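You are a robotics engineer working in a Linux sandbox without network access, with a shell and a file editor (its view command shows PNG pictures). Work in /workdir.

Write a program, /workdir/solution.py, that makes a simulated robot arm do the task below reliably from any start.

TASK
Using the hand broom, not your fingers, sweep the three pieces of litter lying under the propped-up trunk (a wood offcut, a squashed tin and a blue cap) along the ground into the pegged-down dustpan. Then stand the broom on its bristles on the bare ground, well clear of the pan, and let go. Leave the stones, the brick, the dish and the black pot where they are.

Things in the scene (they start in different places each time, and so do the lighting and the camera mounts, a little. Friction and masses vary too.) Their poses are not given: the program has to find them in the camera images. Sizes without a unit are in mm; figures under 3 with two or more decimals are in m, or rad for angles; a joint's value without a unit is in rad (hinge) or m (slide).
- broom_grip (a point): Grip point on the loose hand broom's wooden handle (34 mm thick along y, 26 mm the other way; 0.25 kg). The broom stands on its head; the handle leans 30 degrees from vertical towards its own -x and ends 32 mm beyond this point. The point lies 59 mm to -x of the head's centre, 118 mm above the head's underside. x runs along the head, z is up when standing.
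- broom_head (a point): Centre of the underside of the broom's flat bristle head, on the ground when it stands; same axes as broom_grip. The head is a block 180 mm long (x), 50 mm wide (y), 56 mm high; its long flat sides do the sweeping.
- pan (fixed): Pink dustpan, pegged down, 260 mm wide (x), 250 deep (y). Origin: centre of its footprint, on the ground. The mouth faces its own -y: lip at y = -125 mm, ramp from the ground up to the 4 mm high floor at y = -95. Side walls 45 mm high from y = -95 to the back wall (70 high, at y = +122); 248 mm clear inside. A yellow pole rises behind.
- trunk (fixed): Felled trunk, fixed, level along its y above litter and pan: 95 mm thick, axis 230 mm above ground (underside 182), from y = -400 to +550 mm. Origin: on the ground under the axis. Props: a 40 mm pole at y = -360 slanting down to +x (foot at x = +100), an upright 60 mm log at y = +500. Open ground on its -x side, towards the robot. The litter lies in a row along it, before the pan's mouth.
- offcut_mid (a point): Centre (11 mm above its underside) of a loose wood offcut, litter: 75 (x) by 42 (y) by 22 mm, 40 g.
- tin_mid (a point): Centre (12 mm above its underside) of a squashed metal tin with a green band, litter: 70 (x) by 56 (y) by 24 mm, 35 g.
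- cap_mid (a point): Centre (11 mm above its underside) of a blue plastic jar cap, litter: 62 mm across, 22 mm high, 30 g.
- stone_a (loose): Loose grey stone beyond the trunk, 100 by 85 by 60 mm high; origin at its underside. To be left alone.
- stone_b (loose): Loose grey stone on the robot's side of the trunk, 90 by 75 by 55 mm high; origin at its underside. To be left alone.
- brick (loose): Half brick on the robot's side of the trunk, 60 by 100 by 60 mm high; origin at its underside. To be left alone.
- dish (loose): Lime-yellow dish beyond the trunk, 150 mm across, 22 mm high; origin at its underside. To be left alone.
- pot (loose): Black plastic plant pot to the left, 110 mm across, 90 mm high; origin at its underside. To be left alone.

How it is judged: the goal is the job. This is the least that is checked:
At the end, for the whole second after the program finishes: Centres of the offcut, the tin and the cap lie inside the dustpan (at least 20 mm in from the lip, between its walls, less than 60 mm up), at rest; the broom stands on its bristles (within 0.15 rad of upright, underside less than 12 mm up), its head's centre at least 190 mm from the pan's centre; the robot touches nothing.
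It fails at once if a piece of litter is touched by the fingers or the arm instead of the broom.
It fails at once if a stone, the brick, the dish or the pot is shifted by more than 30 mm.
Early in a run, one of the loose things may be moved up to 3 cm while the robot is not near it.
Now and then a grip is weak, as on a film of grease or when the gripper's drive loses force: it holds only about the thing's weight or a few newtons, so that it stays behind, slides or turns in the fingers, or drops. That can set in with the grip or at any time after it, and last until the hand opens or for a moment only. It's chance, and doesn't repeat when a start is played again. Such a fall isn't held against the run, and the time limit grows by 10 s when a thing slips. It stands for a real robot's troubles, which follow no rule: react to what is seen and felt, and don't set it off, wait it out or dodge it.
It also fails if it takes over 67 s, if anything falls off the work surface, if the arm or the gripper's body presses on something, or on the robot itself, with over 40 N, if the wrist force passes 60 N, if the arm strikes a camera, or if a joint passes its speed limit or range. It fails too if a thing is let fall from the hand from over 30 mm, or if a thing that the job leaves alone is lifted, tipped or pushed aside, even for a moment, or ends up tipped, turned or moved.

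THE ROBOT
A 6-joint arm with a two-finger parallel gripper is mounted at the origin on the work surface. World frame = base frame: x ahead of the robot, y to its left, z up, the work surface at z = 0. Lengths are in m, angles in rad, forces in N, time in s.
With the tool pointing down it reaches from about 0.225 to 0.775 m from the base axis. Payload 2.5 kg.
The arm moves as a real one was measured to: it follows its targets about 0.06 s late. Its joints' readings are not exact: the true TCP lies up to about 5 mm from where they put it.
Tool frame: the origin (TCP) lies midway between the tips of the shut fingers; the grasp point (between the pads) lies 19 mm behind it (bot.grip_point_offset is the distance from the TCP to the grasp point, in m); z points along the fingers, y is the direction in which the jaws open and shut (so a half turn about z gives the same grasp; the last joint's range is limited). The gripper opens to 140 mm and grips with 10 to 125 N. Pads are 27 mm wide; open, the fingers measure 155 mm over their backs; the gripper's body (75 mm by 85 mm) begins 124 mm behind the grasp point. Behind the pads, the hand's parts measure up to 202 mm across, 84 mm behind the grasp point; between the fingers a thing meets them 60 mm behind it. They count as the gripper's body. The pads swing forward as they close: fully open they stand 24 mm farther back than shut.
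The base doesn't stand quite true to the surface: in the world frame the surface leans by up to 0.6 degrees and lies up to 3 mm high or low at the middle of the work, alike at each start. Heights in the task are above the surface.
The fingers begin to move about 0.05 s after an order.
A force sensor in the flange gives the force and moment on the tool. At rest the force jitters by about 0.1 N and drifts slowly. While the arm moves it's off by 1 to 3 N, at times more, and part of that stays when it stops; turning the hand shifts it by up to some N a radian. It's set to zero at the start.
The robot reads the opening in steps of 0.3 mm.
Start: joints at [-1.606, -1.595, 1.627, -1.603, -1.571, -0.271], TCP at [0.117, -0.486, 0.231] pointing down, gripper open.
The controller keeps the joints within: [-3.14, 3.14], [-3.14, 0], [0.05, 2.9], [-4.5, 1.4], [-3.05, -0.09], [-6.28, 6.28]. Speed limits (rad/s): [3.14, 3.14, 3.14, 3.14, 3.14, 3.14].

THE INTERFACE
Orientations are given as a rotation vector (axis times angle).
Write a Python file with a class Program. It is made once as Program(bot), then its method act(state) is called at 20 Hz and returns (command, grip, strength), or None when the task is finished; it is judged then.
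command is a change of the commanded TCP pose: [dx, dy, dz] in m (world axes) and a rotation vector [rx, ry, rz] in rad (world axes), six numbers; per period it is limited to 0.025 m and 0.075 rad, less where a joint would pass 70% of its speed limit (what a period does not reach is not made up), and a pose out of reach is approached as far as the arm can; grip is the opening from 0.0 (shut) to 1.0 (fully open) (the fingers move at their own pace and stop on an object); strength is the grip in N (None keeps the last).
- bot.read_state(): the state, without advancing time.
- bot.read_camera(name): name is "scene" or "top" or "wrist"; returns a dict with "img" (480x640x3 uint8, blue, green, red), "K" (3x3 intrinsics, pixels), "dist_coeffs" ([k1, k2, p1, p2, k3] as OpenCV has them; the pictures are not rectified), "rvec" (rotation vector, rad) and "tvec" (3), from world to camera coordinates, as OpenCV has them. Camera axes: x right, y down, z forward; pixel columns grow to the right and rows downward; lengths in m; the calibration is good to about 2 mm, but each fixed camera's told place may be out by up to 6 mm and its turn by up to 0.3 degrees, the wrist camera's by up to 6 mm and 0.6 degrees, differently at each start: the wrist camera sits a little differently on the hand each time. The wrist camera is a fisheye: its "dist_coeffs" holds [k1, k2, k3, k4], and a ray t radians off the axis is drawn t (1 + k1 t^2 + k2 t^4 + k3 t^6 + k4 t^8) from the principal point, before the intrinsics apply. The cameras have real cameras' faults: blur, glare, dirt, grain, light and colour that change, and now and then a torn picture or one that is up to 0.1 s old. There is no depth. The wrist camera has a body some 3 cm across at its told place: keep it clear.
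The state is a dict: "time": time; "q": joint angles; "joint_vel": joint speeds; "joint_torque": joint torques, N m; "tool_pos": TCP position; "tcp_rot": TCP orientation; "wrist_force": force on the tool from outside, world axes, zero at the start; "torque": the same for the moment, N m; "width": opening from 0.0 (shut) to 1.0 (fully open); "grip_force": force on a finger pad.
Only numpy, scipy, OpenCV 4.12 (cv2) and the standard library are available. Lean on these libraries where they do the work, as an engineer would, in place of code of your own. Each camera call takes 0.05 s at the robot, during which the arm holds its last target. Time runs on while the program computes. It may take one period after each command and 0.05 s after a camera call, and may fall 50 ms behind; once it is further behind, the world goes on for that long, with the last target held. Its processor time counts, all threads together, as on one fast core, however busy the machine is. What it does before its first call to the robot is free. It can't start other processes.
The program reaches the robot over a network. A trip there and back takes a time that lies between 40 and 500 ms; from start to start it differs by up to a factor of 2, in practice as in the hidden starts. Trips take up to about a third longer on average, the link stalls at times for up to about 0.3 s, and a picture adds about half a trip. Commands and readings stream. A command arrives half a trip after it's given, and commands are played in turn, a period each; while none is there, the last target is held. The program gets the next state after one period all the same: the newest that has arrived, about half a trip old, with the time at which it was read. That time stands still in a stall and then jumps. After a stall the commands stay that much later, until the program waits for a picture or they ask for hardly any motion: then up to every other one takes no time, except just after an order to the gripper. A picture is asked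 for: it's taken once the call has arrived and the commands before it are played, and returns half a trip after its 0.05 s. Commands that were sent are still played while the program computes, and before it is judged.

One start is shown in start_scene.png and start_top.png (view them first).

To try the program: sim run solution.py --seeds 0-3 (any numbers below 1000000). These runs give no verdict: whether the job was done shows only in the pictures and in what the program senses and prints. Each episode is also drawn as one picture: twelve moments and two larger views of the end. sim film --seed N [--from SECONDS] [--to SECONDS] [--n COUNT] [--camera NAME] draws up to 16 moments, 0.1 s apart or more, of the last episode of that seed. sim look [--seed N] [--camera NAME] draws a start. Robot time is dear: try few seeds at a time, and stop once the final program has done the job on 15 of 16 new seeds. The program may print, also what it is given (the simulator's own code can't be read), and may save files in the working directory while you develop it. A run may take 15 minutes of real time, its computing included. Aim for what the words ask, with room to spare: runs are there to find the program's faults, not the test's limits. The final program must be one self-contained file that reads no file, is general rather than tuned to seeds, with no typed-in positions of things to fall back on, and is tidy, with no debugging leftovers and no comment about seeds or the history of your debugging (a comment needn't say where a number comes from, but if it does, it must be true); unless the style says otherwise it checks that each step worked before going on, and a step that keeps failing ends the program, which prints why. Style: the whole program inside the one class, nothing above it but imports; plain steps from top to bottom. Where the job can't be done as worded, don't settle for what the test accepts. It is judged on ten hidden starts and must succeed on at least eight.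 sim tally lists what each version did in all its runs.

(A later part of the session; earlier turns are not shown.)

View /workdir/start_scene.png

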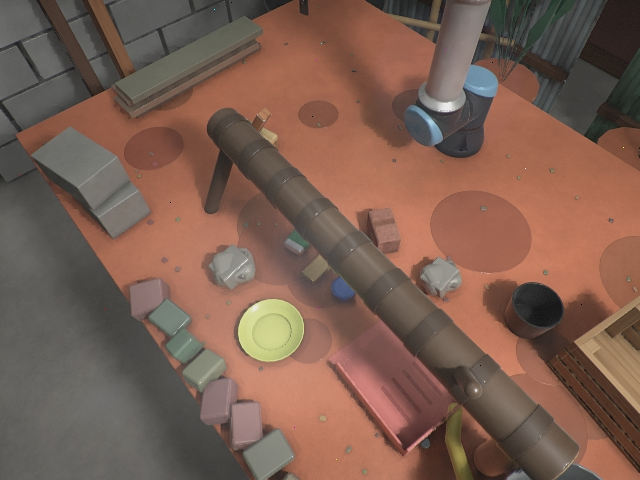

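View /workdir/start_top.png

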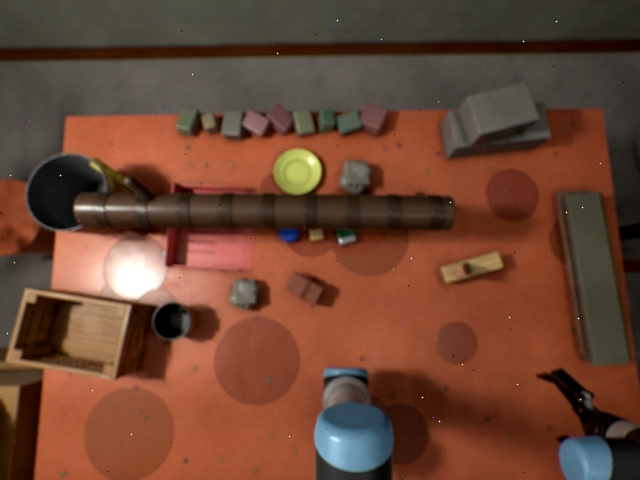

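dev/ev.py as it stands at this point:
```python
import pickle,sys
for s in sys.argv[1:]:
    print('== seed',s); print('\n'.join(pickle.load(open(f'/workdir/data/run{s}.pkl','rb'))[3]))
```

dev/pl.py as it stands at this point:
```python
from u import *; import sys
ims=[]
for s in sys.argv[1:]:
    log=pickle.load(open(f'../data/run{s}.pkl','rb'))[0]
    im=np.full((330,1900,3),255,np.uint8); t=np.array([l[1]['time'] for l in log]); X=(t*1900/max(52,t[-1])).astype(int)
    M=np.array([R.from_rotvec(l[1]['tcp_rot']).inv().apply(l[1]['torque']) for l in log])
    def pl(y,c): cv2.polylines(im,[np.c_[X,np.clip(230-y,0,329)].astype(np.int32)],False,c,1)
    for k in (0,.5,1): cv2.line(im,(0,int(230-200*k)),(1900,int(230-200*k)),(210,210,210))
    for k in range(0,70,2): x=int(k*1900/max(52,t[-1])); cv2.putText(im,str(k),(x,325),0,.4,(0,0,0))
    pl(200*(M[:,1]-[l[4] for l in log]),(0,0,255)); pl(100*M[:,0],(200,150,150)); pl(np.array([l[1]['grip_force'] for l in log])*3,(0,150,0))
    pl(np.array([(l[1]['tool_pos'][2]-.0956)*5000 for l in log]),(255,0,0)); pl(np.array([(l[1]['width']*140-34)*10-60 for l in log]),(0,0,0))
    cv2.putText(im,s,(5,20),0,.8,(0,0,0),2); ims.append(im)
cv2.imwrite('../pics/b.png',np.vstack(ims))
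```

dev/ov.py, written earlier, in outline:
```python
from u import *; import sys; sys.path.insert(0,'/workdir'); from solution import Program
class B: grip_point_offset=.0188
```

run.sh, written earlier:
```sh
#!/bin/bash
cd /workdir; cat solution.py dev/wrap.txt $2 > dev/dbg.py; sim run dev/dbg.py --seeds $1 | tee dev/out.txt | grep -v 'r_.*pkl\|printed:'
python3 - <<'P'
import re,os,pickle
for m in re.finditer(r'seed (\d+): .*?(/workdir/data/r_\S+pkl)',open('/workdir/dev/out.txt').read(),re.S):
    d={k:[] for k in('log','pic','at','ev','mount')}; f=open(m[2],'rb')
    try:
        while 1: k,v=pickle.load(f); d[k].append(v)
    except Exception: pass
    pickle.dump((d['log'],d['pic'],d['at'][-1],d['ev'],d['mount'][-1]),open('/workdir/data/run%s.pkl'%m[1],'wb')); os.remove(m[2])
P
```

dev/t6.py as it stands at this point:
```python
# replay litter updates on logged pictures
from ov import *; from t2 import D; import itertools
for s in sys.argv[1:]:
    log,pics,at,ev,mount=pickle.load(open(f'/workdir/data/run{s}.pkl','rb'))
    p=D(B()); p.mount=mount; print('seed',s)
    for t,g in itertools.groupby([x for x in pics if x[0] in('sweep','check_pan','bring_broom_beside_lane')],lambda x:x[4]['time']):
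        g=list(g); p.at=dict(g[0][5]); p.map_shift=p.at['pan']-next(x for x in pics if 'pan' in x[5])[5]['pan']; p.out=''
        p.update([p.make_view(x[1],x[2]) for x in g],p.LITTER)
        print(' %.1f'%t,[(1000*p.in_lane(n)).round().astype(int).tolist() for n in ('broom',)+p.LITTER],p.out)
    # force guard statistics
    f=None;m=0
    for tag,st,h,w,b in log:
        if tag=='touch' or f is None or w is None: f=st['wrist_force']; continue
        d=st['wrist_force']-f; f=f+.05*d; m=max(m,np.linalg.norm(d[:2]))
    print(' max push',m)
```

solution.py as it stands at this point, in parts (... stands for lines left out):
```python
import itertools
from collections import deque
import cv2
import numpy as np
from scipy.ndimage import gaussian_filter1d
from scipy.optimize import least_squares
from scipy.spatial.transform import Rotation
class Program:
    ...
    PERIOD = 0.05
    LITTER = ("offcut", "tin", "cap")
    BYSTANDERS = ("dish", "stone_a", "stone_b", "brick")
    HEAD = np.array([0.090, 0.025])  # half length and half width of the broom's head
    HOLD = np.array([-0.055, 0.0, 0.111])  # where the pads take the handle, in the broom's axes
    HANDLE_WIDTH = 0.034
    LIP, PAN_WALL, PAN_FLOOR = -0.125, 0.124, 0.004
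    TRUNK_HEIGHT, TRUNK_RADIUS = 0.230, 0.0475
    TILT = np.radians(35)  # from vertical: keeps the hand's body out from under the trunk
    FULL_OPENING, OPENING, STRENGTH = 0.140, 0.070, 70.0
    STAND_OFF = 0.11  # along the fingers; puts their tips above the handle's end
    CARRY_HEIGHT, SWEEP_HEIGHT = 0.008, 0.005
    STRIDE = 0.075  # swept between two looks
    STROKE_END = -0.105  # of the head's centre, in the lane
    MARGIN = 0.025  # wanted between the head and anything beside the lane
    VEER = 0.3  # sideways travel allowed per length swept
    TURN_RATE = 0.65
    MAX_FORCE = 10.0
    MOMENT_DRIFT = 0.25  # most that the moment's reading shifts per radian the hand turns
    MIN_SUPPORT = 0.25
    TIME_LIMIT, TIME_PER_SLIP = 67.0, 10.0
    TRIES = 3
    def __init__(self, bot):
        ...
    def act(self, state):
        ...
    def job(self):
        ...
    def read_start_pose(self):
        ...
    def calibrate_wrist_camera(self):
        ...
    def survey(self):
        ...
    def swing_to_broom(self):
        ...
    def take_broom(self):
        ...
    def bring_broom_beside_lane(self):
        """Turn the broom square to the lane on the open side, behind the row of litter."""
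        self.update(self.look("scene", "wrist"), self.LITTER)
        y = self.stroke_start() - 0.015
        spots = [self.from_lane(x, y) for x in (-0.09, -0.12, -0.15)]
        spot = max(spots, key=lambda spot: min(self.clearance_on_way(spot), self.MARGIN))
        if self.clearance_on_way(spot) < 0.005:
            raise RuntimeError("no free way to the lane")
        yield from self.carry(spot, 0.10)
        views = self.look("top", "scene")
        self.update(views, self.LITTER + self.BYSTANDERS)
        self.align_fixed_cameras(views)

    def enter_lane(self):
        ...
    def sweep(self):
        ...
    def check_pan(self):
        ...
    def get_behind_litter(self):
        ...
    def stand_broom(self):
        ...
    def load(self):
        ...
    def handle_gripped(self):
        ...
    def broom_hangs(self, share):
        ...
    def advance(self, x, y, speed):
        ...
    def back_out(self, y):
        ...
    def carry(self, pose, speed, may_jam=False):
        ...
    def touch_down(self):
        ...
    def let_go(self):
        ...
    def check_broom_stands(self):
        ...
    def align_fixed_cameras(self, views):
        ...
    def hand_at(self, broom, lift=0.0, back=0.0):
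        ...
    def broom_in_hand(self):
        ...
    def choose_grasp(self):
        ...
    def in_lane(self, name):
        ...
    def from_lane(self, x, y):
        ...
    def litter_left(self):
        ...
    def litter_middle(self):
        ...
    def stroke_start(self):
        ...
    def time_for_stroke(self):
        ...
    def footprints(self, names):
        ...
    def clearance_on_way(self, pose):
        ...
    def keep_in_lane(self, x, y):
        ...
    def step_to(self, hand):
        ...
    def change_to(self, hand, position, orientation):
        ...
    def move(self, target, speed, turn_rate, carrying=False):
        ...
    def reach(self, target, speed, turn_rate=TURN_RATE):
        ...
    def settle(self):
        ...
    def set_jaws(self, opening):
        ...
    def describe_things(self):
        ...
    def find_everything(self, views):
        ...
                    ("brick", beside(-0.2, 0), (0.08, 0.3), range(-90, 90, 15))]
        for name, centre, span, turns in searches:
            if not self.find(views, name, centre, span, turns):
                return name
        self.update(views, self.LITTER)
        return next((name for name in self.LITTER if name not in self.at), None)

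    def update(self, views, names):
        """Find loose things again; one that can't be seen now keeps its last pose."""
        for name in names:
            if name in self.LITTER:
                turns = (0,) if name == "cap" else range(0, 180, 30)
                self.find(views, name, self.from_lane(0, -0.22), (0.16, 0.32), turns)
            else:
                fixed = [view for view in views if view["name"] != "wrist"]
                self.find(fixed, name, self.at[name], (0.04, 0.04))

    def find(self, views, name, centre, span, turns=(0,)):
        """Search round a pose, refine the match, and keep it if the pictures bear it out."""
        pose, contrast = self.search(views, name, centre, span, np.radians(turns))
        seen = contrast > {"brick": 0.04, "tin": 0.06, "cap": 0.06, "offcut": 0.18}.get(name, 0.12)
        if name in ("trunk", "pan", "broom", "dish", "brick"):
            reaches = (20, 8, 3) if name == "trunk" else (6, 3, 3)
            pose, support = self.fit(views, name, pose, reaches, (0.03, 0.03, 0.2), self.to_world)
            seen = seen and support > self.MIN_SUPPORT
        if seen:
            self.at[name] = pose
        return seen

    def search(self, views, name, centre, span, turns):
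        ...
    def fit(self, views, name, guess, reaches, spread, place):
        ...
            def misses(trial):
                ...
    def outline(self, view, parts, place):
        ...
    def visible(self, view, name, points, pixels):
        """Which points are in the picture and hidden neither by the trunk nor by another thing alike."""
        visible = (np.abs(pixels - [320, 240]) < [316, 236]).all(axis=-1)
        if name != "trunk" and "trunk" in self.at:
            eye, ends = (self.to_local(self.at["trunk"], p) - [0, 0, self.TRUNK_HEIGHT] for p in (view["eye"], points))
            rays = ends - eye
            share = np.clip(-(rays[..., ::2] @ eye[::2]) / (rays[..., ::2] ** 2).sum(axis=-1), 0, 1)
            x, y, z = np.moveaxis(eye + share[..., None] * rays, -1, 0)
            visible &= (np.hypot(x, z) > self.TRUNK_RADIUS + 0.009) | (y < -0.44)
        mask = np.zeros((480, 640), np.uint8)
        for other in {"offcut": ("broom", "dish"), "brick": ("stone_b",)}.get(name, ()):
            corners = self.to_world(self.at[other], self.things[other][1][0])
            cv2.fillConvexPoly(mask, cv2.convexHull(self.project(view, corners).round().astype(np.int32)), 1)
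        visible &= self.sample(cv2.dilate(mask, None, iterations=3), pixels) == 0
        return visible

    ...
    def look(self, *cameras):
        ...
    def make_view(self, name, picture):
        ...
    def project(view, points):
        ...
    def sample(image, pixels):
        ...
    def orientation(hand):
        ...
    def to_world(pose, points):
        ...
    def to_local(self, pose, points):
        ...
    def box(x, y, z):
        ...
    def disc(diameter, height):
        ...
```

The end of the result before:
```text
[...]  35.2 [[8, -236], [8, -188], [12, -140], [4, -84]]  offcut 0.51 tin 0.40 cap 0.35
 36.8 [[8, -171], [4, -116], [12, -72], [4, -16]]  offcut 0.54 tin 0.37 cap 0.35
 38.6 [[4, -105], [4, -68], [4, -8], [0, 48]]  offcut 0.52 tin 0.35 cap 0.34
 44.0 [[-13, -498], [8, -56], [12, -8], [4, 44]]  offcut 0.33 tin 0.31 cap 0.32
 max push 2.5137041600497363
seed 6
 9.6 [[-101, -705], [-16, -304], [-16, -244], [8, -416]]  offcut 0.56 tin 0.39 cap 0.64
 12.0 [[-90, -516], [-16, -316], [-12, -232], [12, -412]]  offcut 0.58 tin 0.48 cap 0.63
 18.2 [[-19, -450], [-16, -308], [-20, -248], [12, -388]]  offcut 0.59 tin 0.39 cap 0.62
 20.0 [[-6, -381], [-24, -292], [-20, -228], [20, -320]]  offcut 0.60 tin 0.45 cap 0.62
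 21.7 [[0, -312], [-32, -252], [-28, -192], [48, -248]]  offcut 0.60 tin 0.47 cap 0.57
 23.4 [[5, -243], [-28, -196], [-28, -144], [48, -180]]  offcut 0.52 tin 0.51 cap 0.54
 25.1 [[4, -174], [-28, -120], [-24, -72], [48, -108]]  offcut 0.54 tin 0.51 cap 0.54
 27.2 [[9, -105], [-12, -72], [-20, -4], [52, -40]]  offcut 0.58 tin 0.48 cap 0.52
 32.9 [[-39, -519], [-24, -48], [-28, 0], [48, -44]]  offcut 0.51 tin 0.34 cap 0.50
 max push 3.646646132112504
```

```bash
cd /workdir; python3 - <<'E'
s=open('solution.py').read()
def rep(a,b):
    global s
    assert s.count(a)==1,a
    s=s.replace(a,b)
def span(a,b): return s[s.index(a):s.index(b)]
rep(span('    def update(self','    def find(self'),'''    def track_litter(self, views):
        """Look for each piece a little ahead of where it was, else in the whole lane."""
        for name in self.LITTER:
            turns = (0,) if name == "cap" else range(0, 180, 30)
            if name in self.at:
                x, y = self.in_lane(name)
                if self.find(views, name, self.from_lane(x, y + 0.035), (0.06, 0.085), turns):
                    continue
            # Not with the wrist camera: glare on the ground fools it too easily.
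            fixed = [view for view in views if view["name"] != "wrist"]
            self.find(fixed, name, self.from_lane(0, -0.22), (0.15, 0.32), turns)

''')
rep('''        self.update(views, self.LITTER + self.BYSTANDERS)
''','''        for name in self.BYSTANDERS:
            self.find(views, name, self.at[name], (0.04, 0.04))
        self.track_litter(views)
''')
import re
s=re.sub(r'self\.update\((.*), self\.LITTER\)',r'self.track_litter(\1)',s)
rep('"cap": 0.06, "offcut": 0.18}','"cap": 0.06}')
rep('("broom", "dish")','("broom", *self.BYSTANDERS)')
open('solution.py','w').write(s)
s=open('dev/wrap.txt').read()
s=s.replace("def update(s,v,n):\n        super().update(v,n)","def track_litter(s,v):\n        super().track_litter(v)")
open('dev/wrap.txt','w').write(s)
s=open('dev/t6.py').read()
s=s.replace("p.at=dict(g[0][5]);","p.at={**g[0][5],**{k:v for k,v in p.at.items() if k in p.LITTER}};").replace("p.update([p.make_view(x[1],x[2]) for x in g],p.LITTER)","p.track_litter([p.make_view(x[1],x[2]) for x in g])")
open('dev/t6.py','w').write(s)
E
cd dev; python3 t6.py 0; cd ..; dev/run.sh 8-11; python3 dev/ev.py 8 9 10 11; cd dev; python3 pl.py 8 9 10 11
```

```text
seed 0
 16.2 [[-126, -655], [-4, -253], [-12, -353], [-28, -437]]  offcut 0.36 tin 0.37 cap 0.38
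 18.6 [[-90, -540], [-4, -254], [-12, -350], [-16, -430]]  offcut 0.39 tin 0.24 cap 0.31
 24.5 [[-51, -468], [-9, -252], [-13, -352], [-25, -412]]  offcut 0.39 tin 0.40 cap 0.37
 26.4 [[-31, -396], [-9, -229], [-9, -277], [-13, -341]]  offcut 0.42 tin 0.47 cap 0.45
 28.4 [[-17, -323], [-9, -150], [-1, -202], [-1, -270]]  offcut 0.37 tin 0.49 cap 0.52
 30.4 [[-13, -250], [-29, -83], [-9, -135], [7, -199]]  offcut 0.19 tin 0.46 cap 0.50
 32.3 [[-7, -178], [-29, -83], [-17, -72], [23, -124]]  offcut 0.05 offcut 0.09 tin 0.40 cap 0.58
 34.6 [[9, -105], [-140, -148], [-9, -41], [55, -49]]  offcut 0.09 offcut 0.18 tin 0.50 cap 0.51
 40.7 [[-73, -541], [-80, -29], [-9, -58], [55, -50]]  offcut 0.19 tin 0.16 cap 0.43
 max push 3.8681114014228877
seed 8: ran (44.02 s, 0.61 s of it while the program computed)
  peaks (forces smoothed over 0.04 s; joint_speed as a share of its limit): {'wrist_N': 17.13, 'joint_speed': 0.46}
    Done: the litter is in the pan and the broom stands clear of it.
    final {'offcut': [24.0, -54.0], 'tin': [-44.0, 10.0], 'cap': [20.0, -2.0], 'broom': [-43.0, -505.0]}
seed 9: ran (37.86 s, 0.62 s of it while the program computed)
  peaks (forces smoothed over 0.04 s; joint_speed as a share of its limit): {'wrist_N': 13.7, 'joint_speed': 0.5}
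    Done: the litter is in the pan and the broom stands clear of it.
    final {'offcut': [0.0, 66.0], 'tin': [-12.0, 22.0], 'cap': [0.0, -38.0], 'broom': [-76.0, -531.0]}
seed 10: ran (39.58 s, 0.53 s of it while the program computed)
  peaks (forces smoothed over 0.04 s; joint_speed as a share of its limit): {'wrist_N': 13.66, 'joint_speed': 0.46}
    Done: the litter is in the pan and the broom stands clear of it.
    final {'offcut': [16.0, -54.0], 'tin': [-60.0, -34.0], 'cap': [12.0, -2.0], 'broom': [-75.0, -495.0]}
seed 11: ran (42.47 s, 0.56 s of it while the program computed)
  peaks (forces smoothed over 0.04 s; joint_speed as a share of its limit): {'wrist_N': 15.08, 'joint_speed': 0.46}
    Done: the litter is in the pan and the broom stands clear of it.
    final {'offcut': [-44.0, -26.0], 'tin': [16.0, -42.0], 'cap': [84.0, -46.0], 'broom': [-29.0, -521.0]}
seed 8 drawn, picture: /workdir/pics/film_25_8.png
seed 9 drawn, picture: /workdir/pics/film_25_9.png
seed 10 drawn, picture: /workdir/pics/film_25_10.png
seed 11 drawn, picture: /workdir/pics/film_25_11.png
4 run
== seed 8
0.0 B [-153 -745]  pan [0 0] 0.53/0.78 broom [-153 -745] 0.43/0.95 dish [ 205 -232] 0.82/0.99 stone_a [ 175 -439] 0.72 stone_b [-193  -66] 0.68 brick [-186 -294] 0.18/0.63 offcut [  -4 -404] 0.60 tin [   0 -224] 0.48 cap [   0 -312] 0.67
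4.5 > take_broom
6.3 broom top True 0.51/0.88 [ 4.3 14.3] 1.3
6.3   fine 0.51/0.88/0.94 [ 5.6 13.5] skew 0
10.3 weight 0.51 mount [-0.4  3.7 -3.4]
10.3 > bring_broom_beside_lane
10.3 B [-140 -751]  offcut [  -8 -401] 0.62 tin [ -12 -229] 0.57 cap [  -8 -313] 0.65
13.8 B [ -90 -501]  dish [ 205 -232] 0.82/0.98 stone_a [ 175 -439] 0.73 stone_b [-193  -66] 0.69 brick [-186 -294] 0.19/0.66 offcut [  -4 -402] 0.58 tin [   0 -222] 0.50 cap [  -4 -314] 0.66
13.8 shift [5.2 4.8 0. ] /0.66
13.8 > enter_lane
18.4 level -2.3
19.1 > sweep
19.1 B [ -38 -506]  offcut [  -8 -403] 0.62 tin [  -8 -231] 0.45 cap [  -8 -315] 0.65
20.5 B [ -18 -439]  offcut [  -4 -396] 0.63 tin [  -4 -228] 0.47 cap [  -8 -316] 0.69
22.5 B [  -6 -372]  offcut [   4 -329] 0.57 tin [  -8 -213] 0.48 cap [  -4 -269] 0.69
24.2 B [  -2 -305]  offcut [   8 -262] 0.57 tin [ -12 -142] 0.48 cap [  -4 -202] 0.71
25.8 B [  -2 -239]  offcut [   8 -195] 0.54 tin [-12 -75] 0.41 cap [  -4 -135] 0.71
28.2 B [   2 -172]  offcut [   8 -128] 0.59 tin [-28 -16] 0.37 cap [  4 -68] 0.70
30.5 B [   8 -105]  offcut [ 12 -61] 0.59 tin [-44   7] 0.42 cap [16 -5] 0.66
30.5 > check_pan
32.9 B [  -2 -239]  offcut [ 24 -54] 0.43 tin [-44  10] 0.41 cap [20 -2] 0.59
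32.9 > stand_broom
39.5 level -2.4
39.5 > let_go
41.5 broom top True 0.43/0.80 [-3.2  1.9] 0.2
41.5   fine 0.43/0.80/0.76 [-5.1  0.8] skew 0
== seed 9
0.0 B [-166 -546]  pan [0 0] 0.41/0.83 broom [-166 -546] 0.40/0.80 dish [ 185 -289] 0.71/0.83 stone_a [ 160 -456] 0.58 stone_b [-200  -99] 0.54 brick [-191 -299] 0.20/0.68 offcut [ -12 -252] 0.44 tin [ -28 -332] 0.39 cap [ -32 -428] 0.53
3.6 > take_broom
5.2 broom top True 0.41/0.77 [ 6.3 15.4] 3.7
5.2   fine 0.41/0.77/0.94 [14.6 13.9] skew 0
8.9 weight 0.59 mount [ 4.1  1.5 -3. ]
8.9 > bring_broom_beside_lane
8.9 B [-146 -551]  offcut [ -20 -253] 0.51 tin [ -32 -337] 0.29 cap [ -36 -433] 0.57
11.1 B [ -90 -533]  dish [ 185 -289] 0.69/0.83 stone_a [ 160 -452] 0.58 stone_b [-200  -99] 0.54 brick [-191 -301] 0.24/0.75 offcut [ -20 -246] 0.44 tin [ -32 -330] 0.37 cap [ -28 -430] 0.46
11.1 shift [5.9 1.6 0. ] /0.61
11.1 > enter_lane
14.4 level -1.0
15.0 > sweep
15.0 B [ -72 -534]  offcut [ -24 -263] 0.45 tin [ -52 -351] 0.24 cap [ -44 -427] 0.55
16.5 B [ -51 -463]  offcut [ -24 -248] 0.53 tin [ -40 -336] 0.32 cap [ -40 -400] 0.60
18.1 B [ -32 -391]  offcut [ -20 -225] 0.55 tin [ -40 -277] 0.34 cap [ -36 -329] 0.61
19.6 B [ -28 -320]  offcut [ -20 -154] 0.54 tin [ -36 -198] 0.33 cap [ -32 -258] 0.61
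21.1 B [ -28 -248]  offcut [-16 -79] 0.50 tin [ -28 -131] 0.32 cap [ -28 -187] 0.60
23.5 B [ -15 -177]  offcut [-12  -4] 0.45 tin [-24 -52] 0.31 cap [ -20 -116] 0.60
25.6 B [  -9 -105]  offcut [-12  63] 0.43 tin [-24  15] 0.30 cap [-16 -45] 0.58
25.6 > check_pan
27.9 B [ -28 -248]  offcut [ 0 66] 0.36 tin [-12  22] 0.22 cap [  0 -38] 0.40
27.9 > stand_broom
33.9 level -0.9
33.9 > let_go
35.7 broom top True 0.35/0.62 [-5.8  3.4] 4.6
35.7   fine 0.35/0.62/0.72 [-3.9  2.8] skew 0
== seed 10
0.0 B [-126 -632]  pan [0 0] 0.45/0.83 broom [-126 -632] 0.60/0.94 dish [ 179 -241] 0.81/0.97 stone_a [ 147 -442] 0.74 stone_b [-200  -69] 0.69 brick [-200 -255] 0.22/0.61 offcut [ -20 -388] 0.60 tin [ -20 -212] 0.49 cap [ -12 -292] 0.54
3.9 > take_broom
5.8 broom top True 0.58/0.90 [25.8 -2.5] 1.1
5.8   fine 0.58/0.90/0.94 [29.1 -4.6] skew 0
9.8 weight 0.53 mount [-1.9  4.4  0.7]
9.8 > bring_broom_beside_lane
9.8 B [-118 -660]  offcut [ -20 -393] 0.63 tin [ -24 -213] 0.38 cap [ -12 -297] 0.61
12.3 B [ -90 -493]  dish [ 179 -241] 0.81/0.98 stone_a [ 147 -442] 0.74 stone_b [-200  -69] 0.69 brick [-200 -254] 0.22/0.62 offcut [ -20 -386] 0.58 tin [ -16 -210] 0.50 cap [ -12 -294] 0.53
12.3 shift [6.3 0.  0. ] /0.76
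12.3 > enter_lane
16.1 level -1.8
16.8 > sweep
16.8 B [ -73 -493]  offcut [ -24 -391] 0.62 tin [ -32 -227] 0.34 cap [ -12 -295] 0.60
18.4 B [ -53 -429]  offcut [ -24 -384] 0.56 tin [ -28 -224] 0.38 cap [ -16 -296] 0.62
20.0 B [ -34 -364]  offcut [  -4 -321] 0.61 tin [ -32 -213] 0.38 cap [ -12 -261] 0.68
21.5 B [ -18 -299]  offcut [   8 -258] 0.57 tin [ -36 -158] 0.42 cap [   0 -198] 0.71
23.1 B [ -14 -234]  offcut [  12 -191] 0.52 tin [ -56 -155] 0.46 cap [   8 -135] 0.68
25.1 B [ -13 -170]  offcut [  12 -124] 0.58 tin [ -68 -108] 0.54 cap [  8 -68] 0.65
27.3 B [  -9 -105]  offcut [ 16 -61] 0.60 tin [-60 -41] 0.57 cap [12 -5] 0.64
27.3 > check_pan
29.5 B [ -14 -234]  offcut [ 16 -54] 0.51 tin [-60 -34] 0.50 cap [12 -2] 0.53
29.5 > stand_broom
35.6 level -1.9
35.6 > let_go
37.4 broom top True 0.51/0.80 [ 0.3 -0.6] -0.7
37.4   fine 0.51/0.80/0.80 [-2.2 -1.7] skew 0
== seed 11
0.0 B [ -50 -685]  pan [0 0] 0.31/0.57 broom [ -50 -685] 0.66/1.00 dish [ 211 -268] 0.61/0.91 stone_a [ 178 -432] 0.71 stone_b [-190 -105] 0.59 brick [-182 -307] 0.17/0.52 offcut [  16 -240] 0.54 tin [  12 -332] 0.22 cap [  28 -420] 0.59
4.0 > take_broom
5.8 broom top True 0.60/0.90 [-21.5   4.7] -0.6
5.8   fine 0.60/0.90/0.98 [-18.9   7.1] skew 0
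9.9 weight 0.50 mount [ 3.8  5.6 -0.1]
9.9 > bring_broom_beside_lane
9.9 B [ -54 -665]  offcut [  16 -241] 0.53 tin [  20 -337] 0.34 cap [  28 -421] 0.64
12.4 B [ -90 -521]  dish [ 211 -268] 0.61/0.91 stone_a [ 178 -432] 0.71 stone_b [-189 -109] 0.58 brick [-183 -307] 0.18/0.53 offcut [  16 -242] 0.55 tin [  12 -334] 0.22 cap [  28 -418] 0.58
12.4 shift [8.9 2.4 0. ] /0.89
12.4 > enter_lane
17.0 level -1.5
17.6 > sweep
17.6 B [ -28 -524]  offcut [  16 -239] 0.48 tin [   4 -343] 0.27 cap [  28 -419] 0.56
19.4 B [  -7 -455]  offcut [  16 -240] 0.52 tin [   4 -344] 0.29 cap [  28 -396] 0.54
21.1 B [   6 -385]  offcut [  12 -225] 0.48 tin [   4 -273] 0.25 cap [  36 -329] 0.57
22.8 B [  20 -315]  offcut [ -16 -178] 0.49 tin [   0 -218] 0.23 cap [  52 -258] 0.61
24.4 B [  18 -245]  offcut [ -28 -147] 0.52 tin [   0 -175] 0.22 cap [  84 -183] 0.51
26.7 B [  14 -175]  offcut [ -48 -116] 0.48 tin [  16 -120] 0.26 cap [  84 -112] 0.49
29.1 B [   9 -105]  offcut [-44 -33] 0.56 tin [ 12 -33] 0.25 cap [ 84 -45] 0.46
29.1 > check_pan
31.5 B [  18 -245]  offcut [-44 -26] 0.51 tin [ 16 -42] 0.27 cap [ 84 -46] 0.64
31.5 > stand_broom
38.2 level -1.5
38.2 > let_go
40.2 broom top True 0.47/0.84 [-3.7  4.6] 0.4
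40.2   fine 0.47/0.84/0.71 [-0.9  3.1] skew 0
```

View /workdir/pics/film_25_11.png

```bash
cd /workdir/dev; cat > t7.py <<'E'
from ov import *
rows=[]
for s in sys.argv[1:]:
    log,pics,at,ev,mount=pickle.load(open(f'/workdir/data/run{s}.pkl','rb'))
    p=Program(B()); p.mount=mount; r=[]
    L=[x for x in pics if x[1]=='scene' and x[0] in('sweep','check_pan')][-7:]
    for t,n,c,h,st,a in L:
        v=p.make_view(n,c); p.at=a
        x,y=np.meshgrid(np.arange(.26,-.1,-.00135),np.arange(.15,-.5,-.00135))
        G=p.to_world(a['pan'],np.dstack([x,y,x*0+.02])); u=p.project(v,G).astype(np.float32)
        r.append(cv2.remap(c['img'],u,None,cv2.INTER_CUBIC))
    rows.append(np.hstack(r))
cv2.imwrite('../pics/a.png',np.vstack(rows))
E
python3 t7.py 11 10
```

View /workdir/pics/a.png

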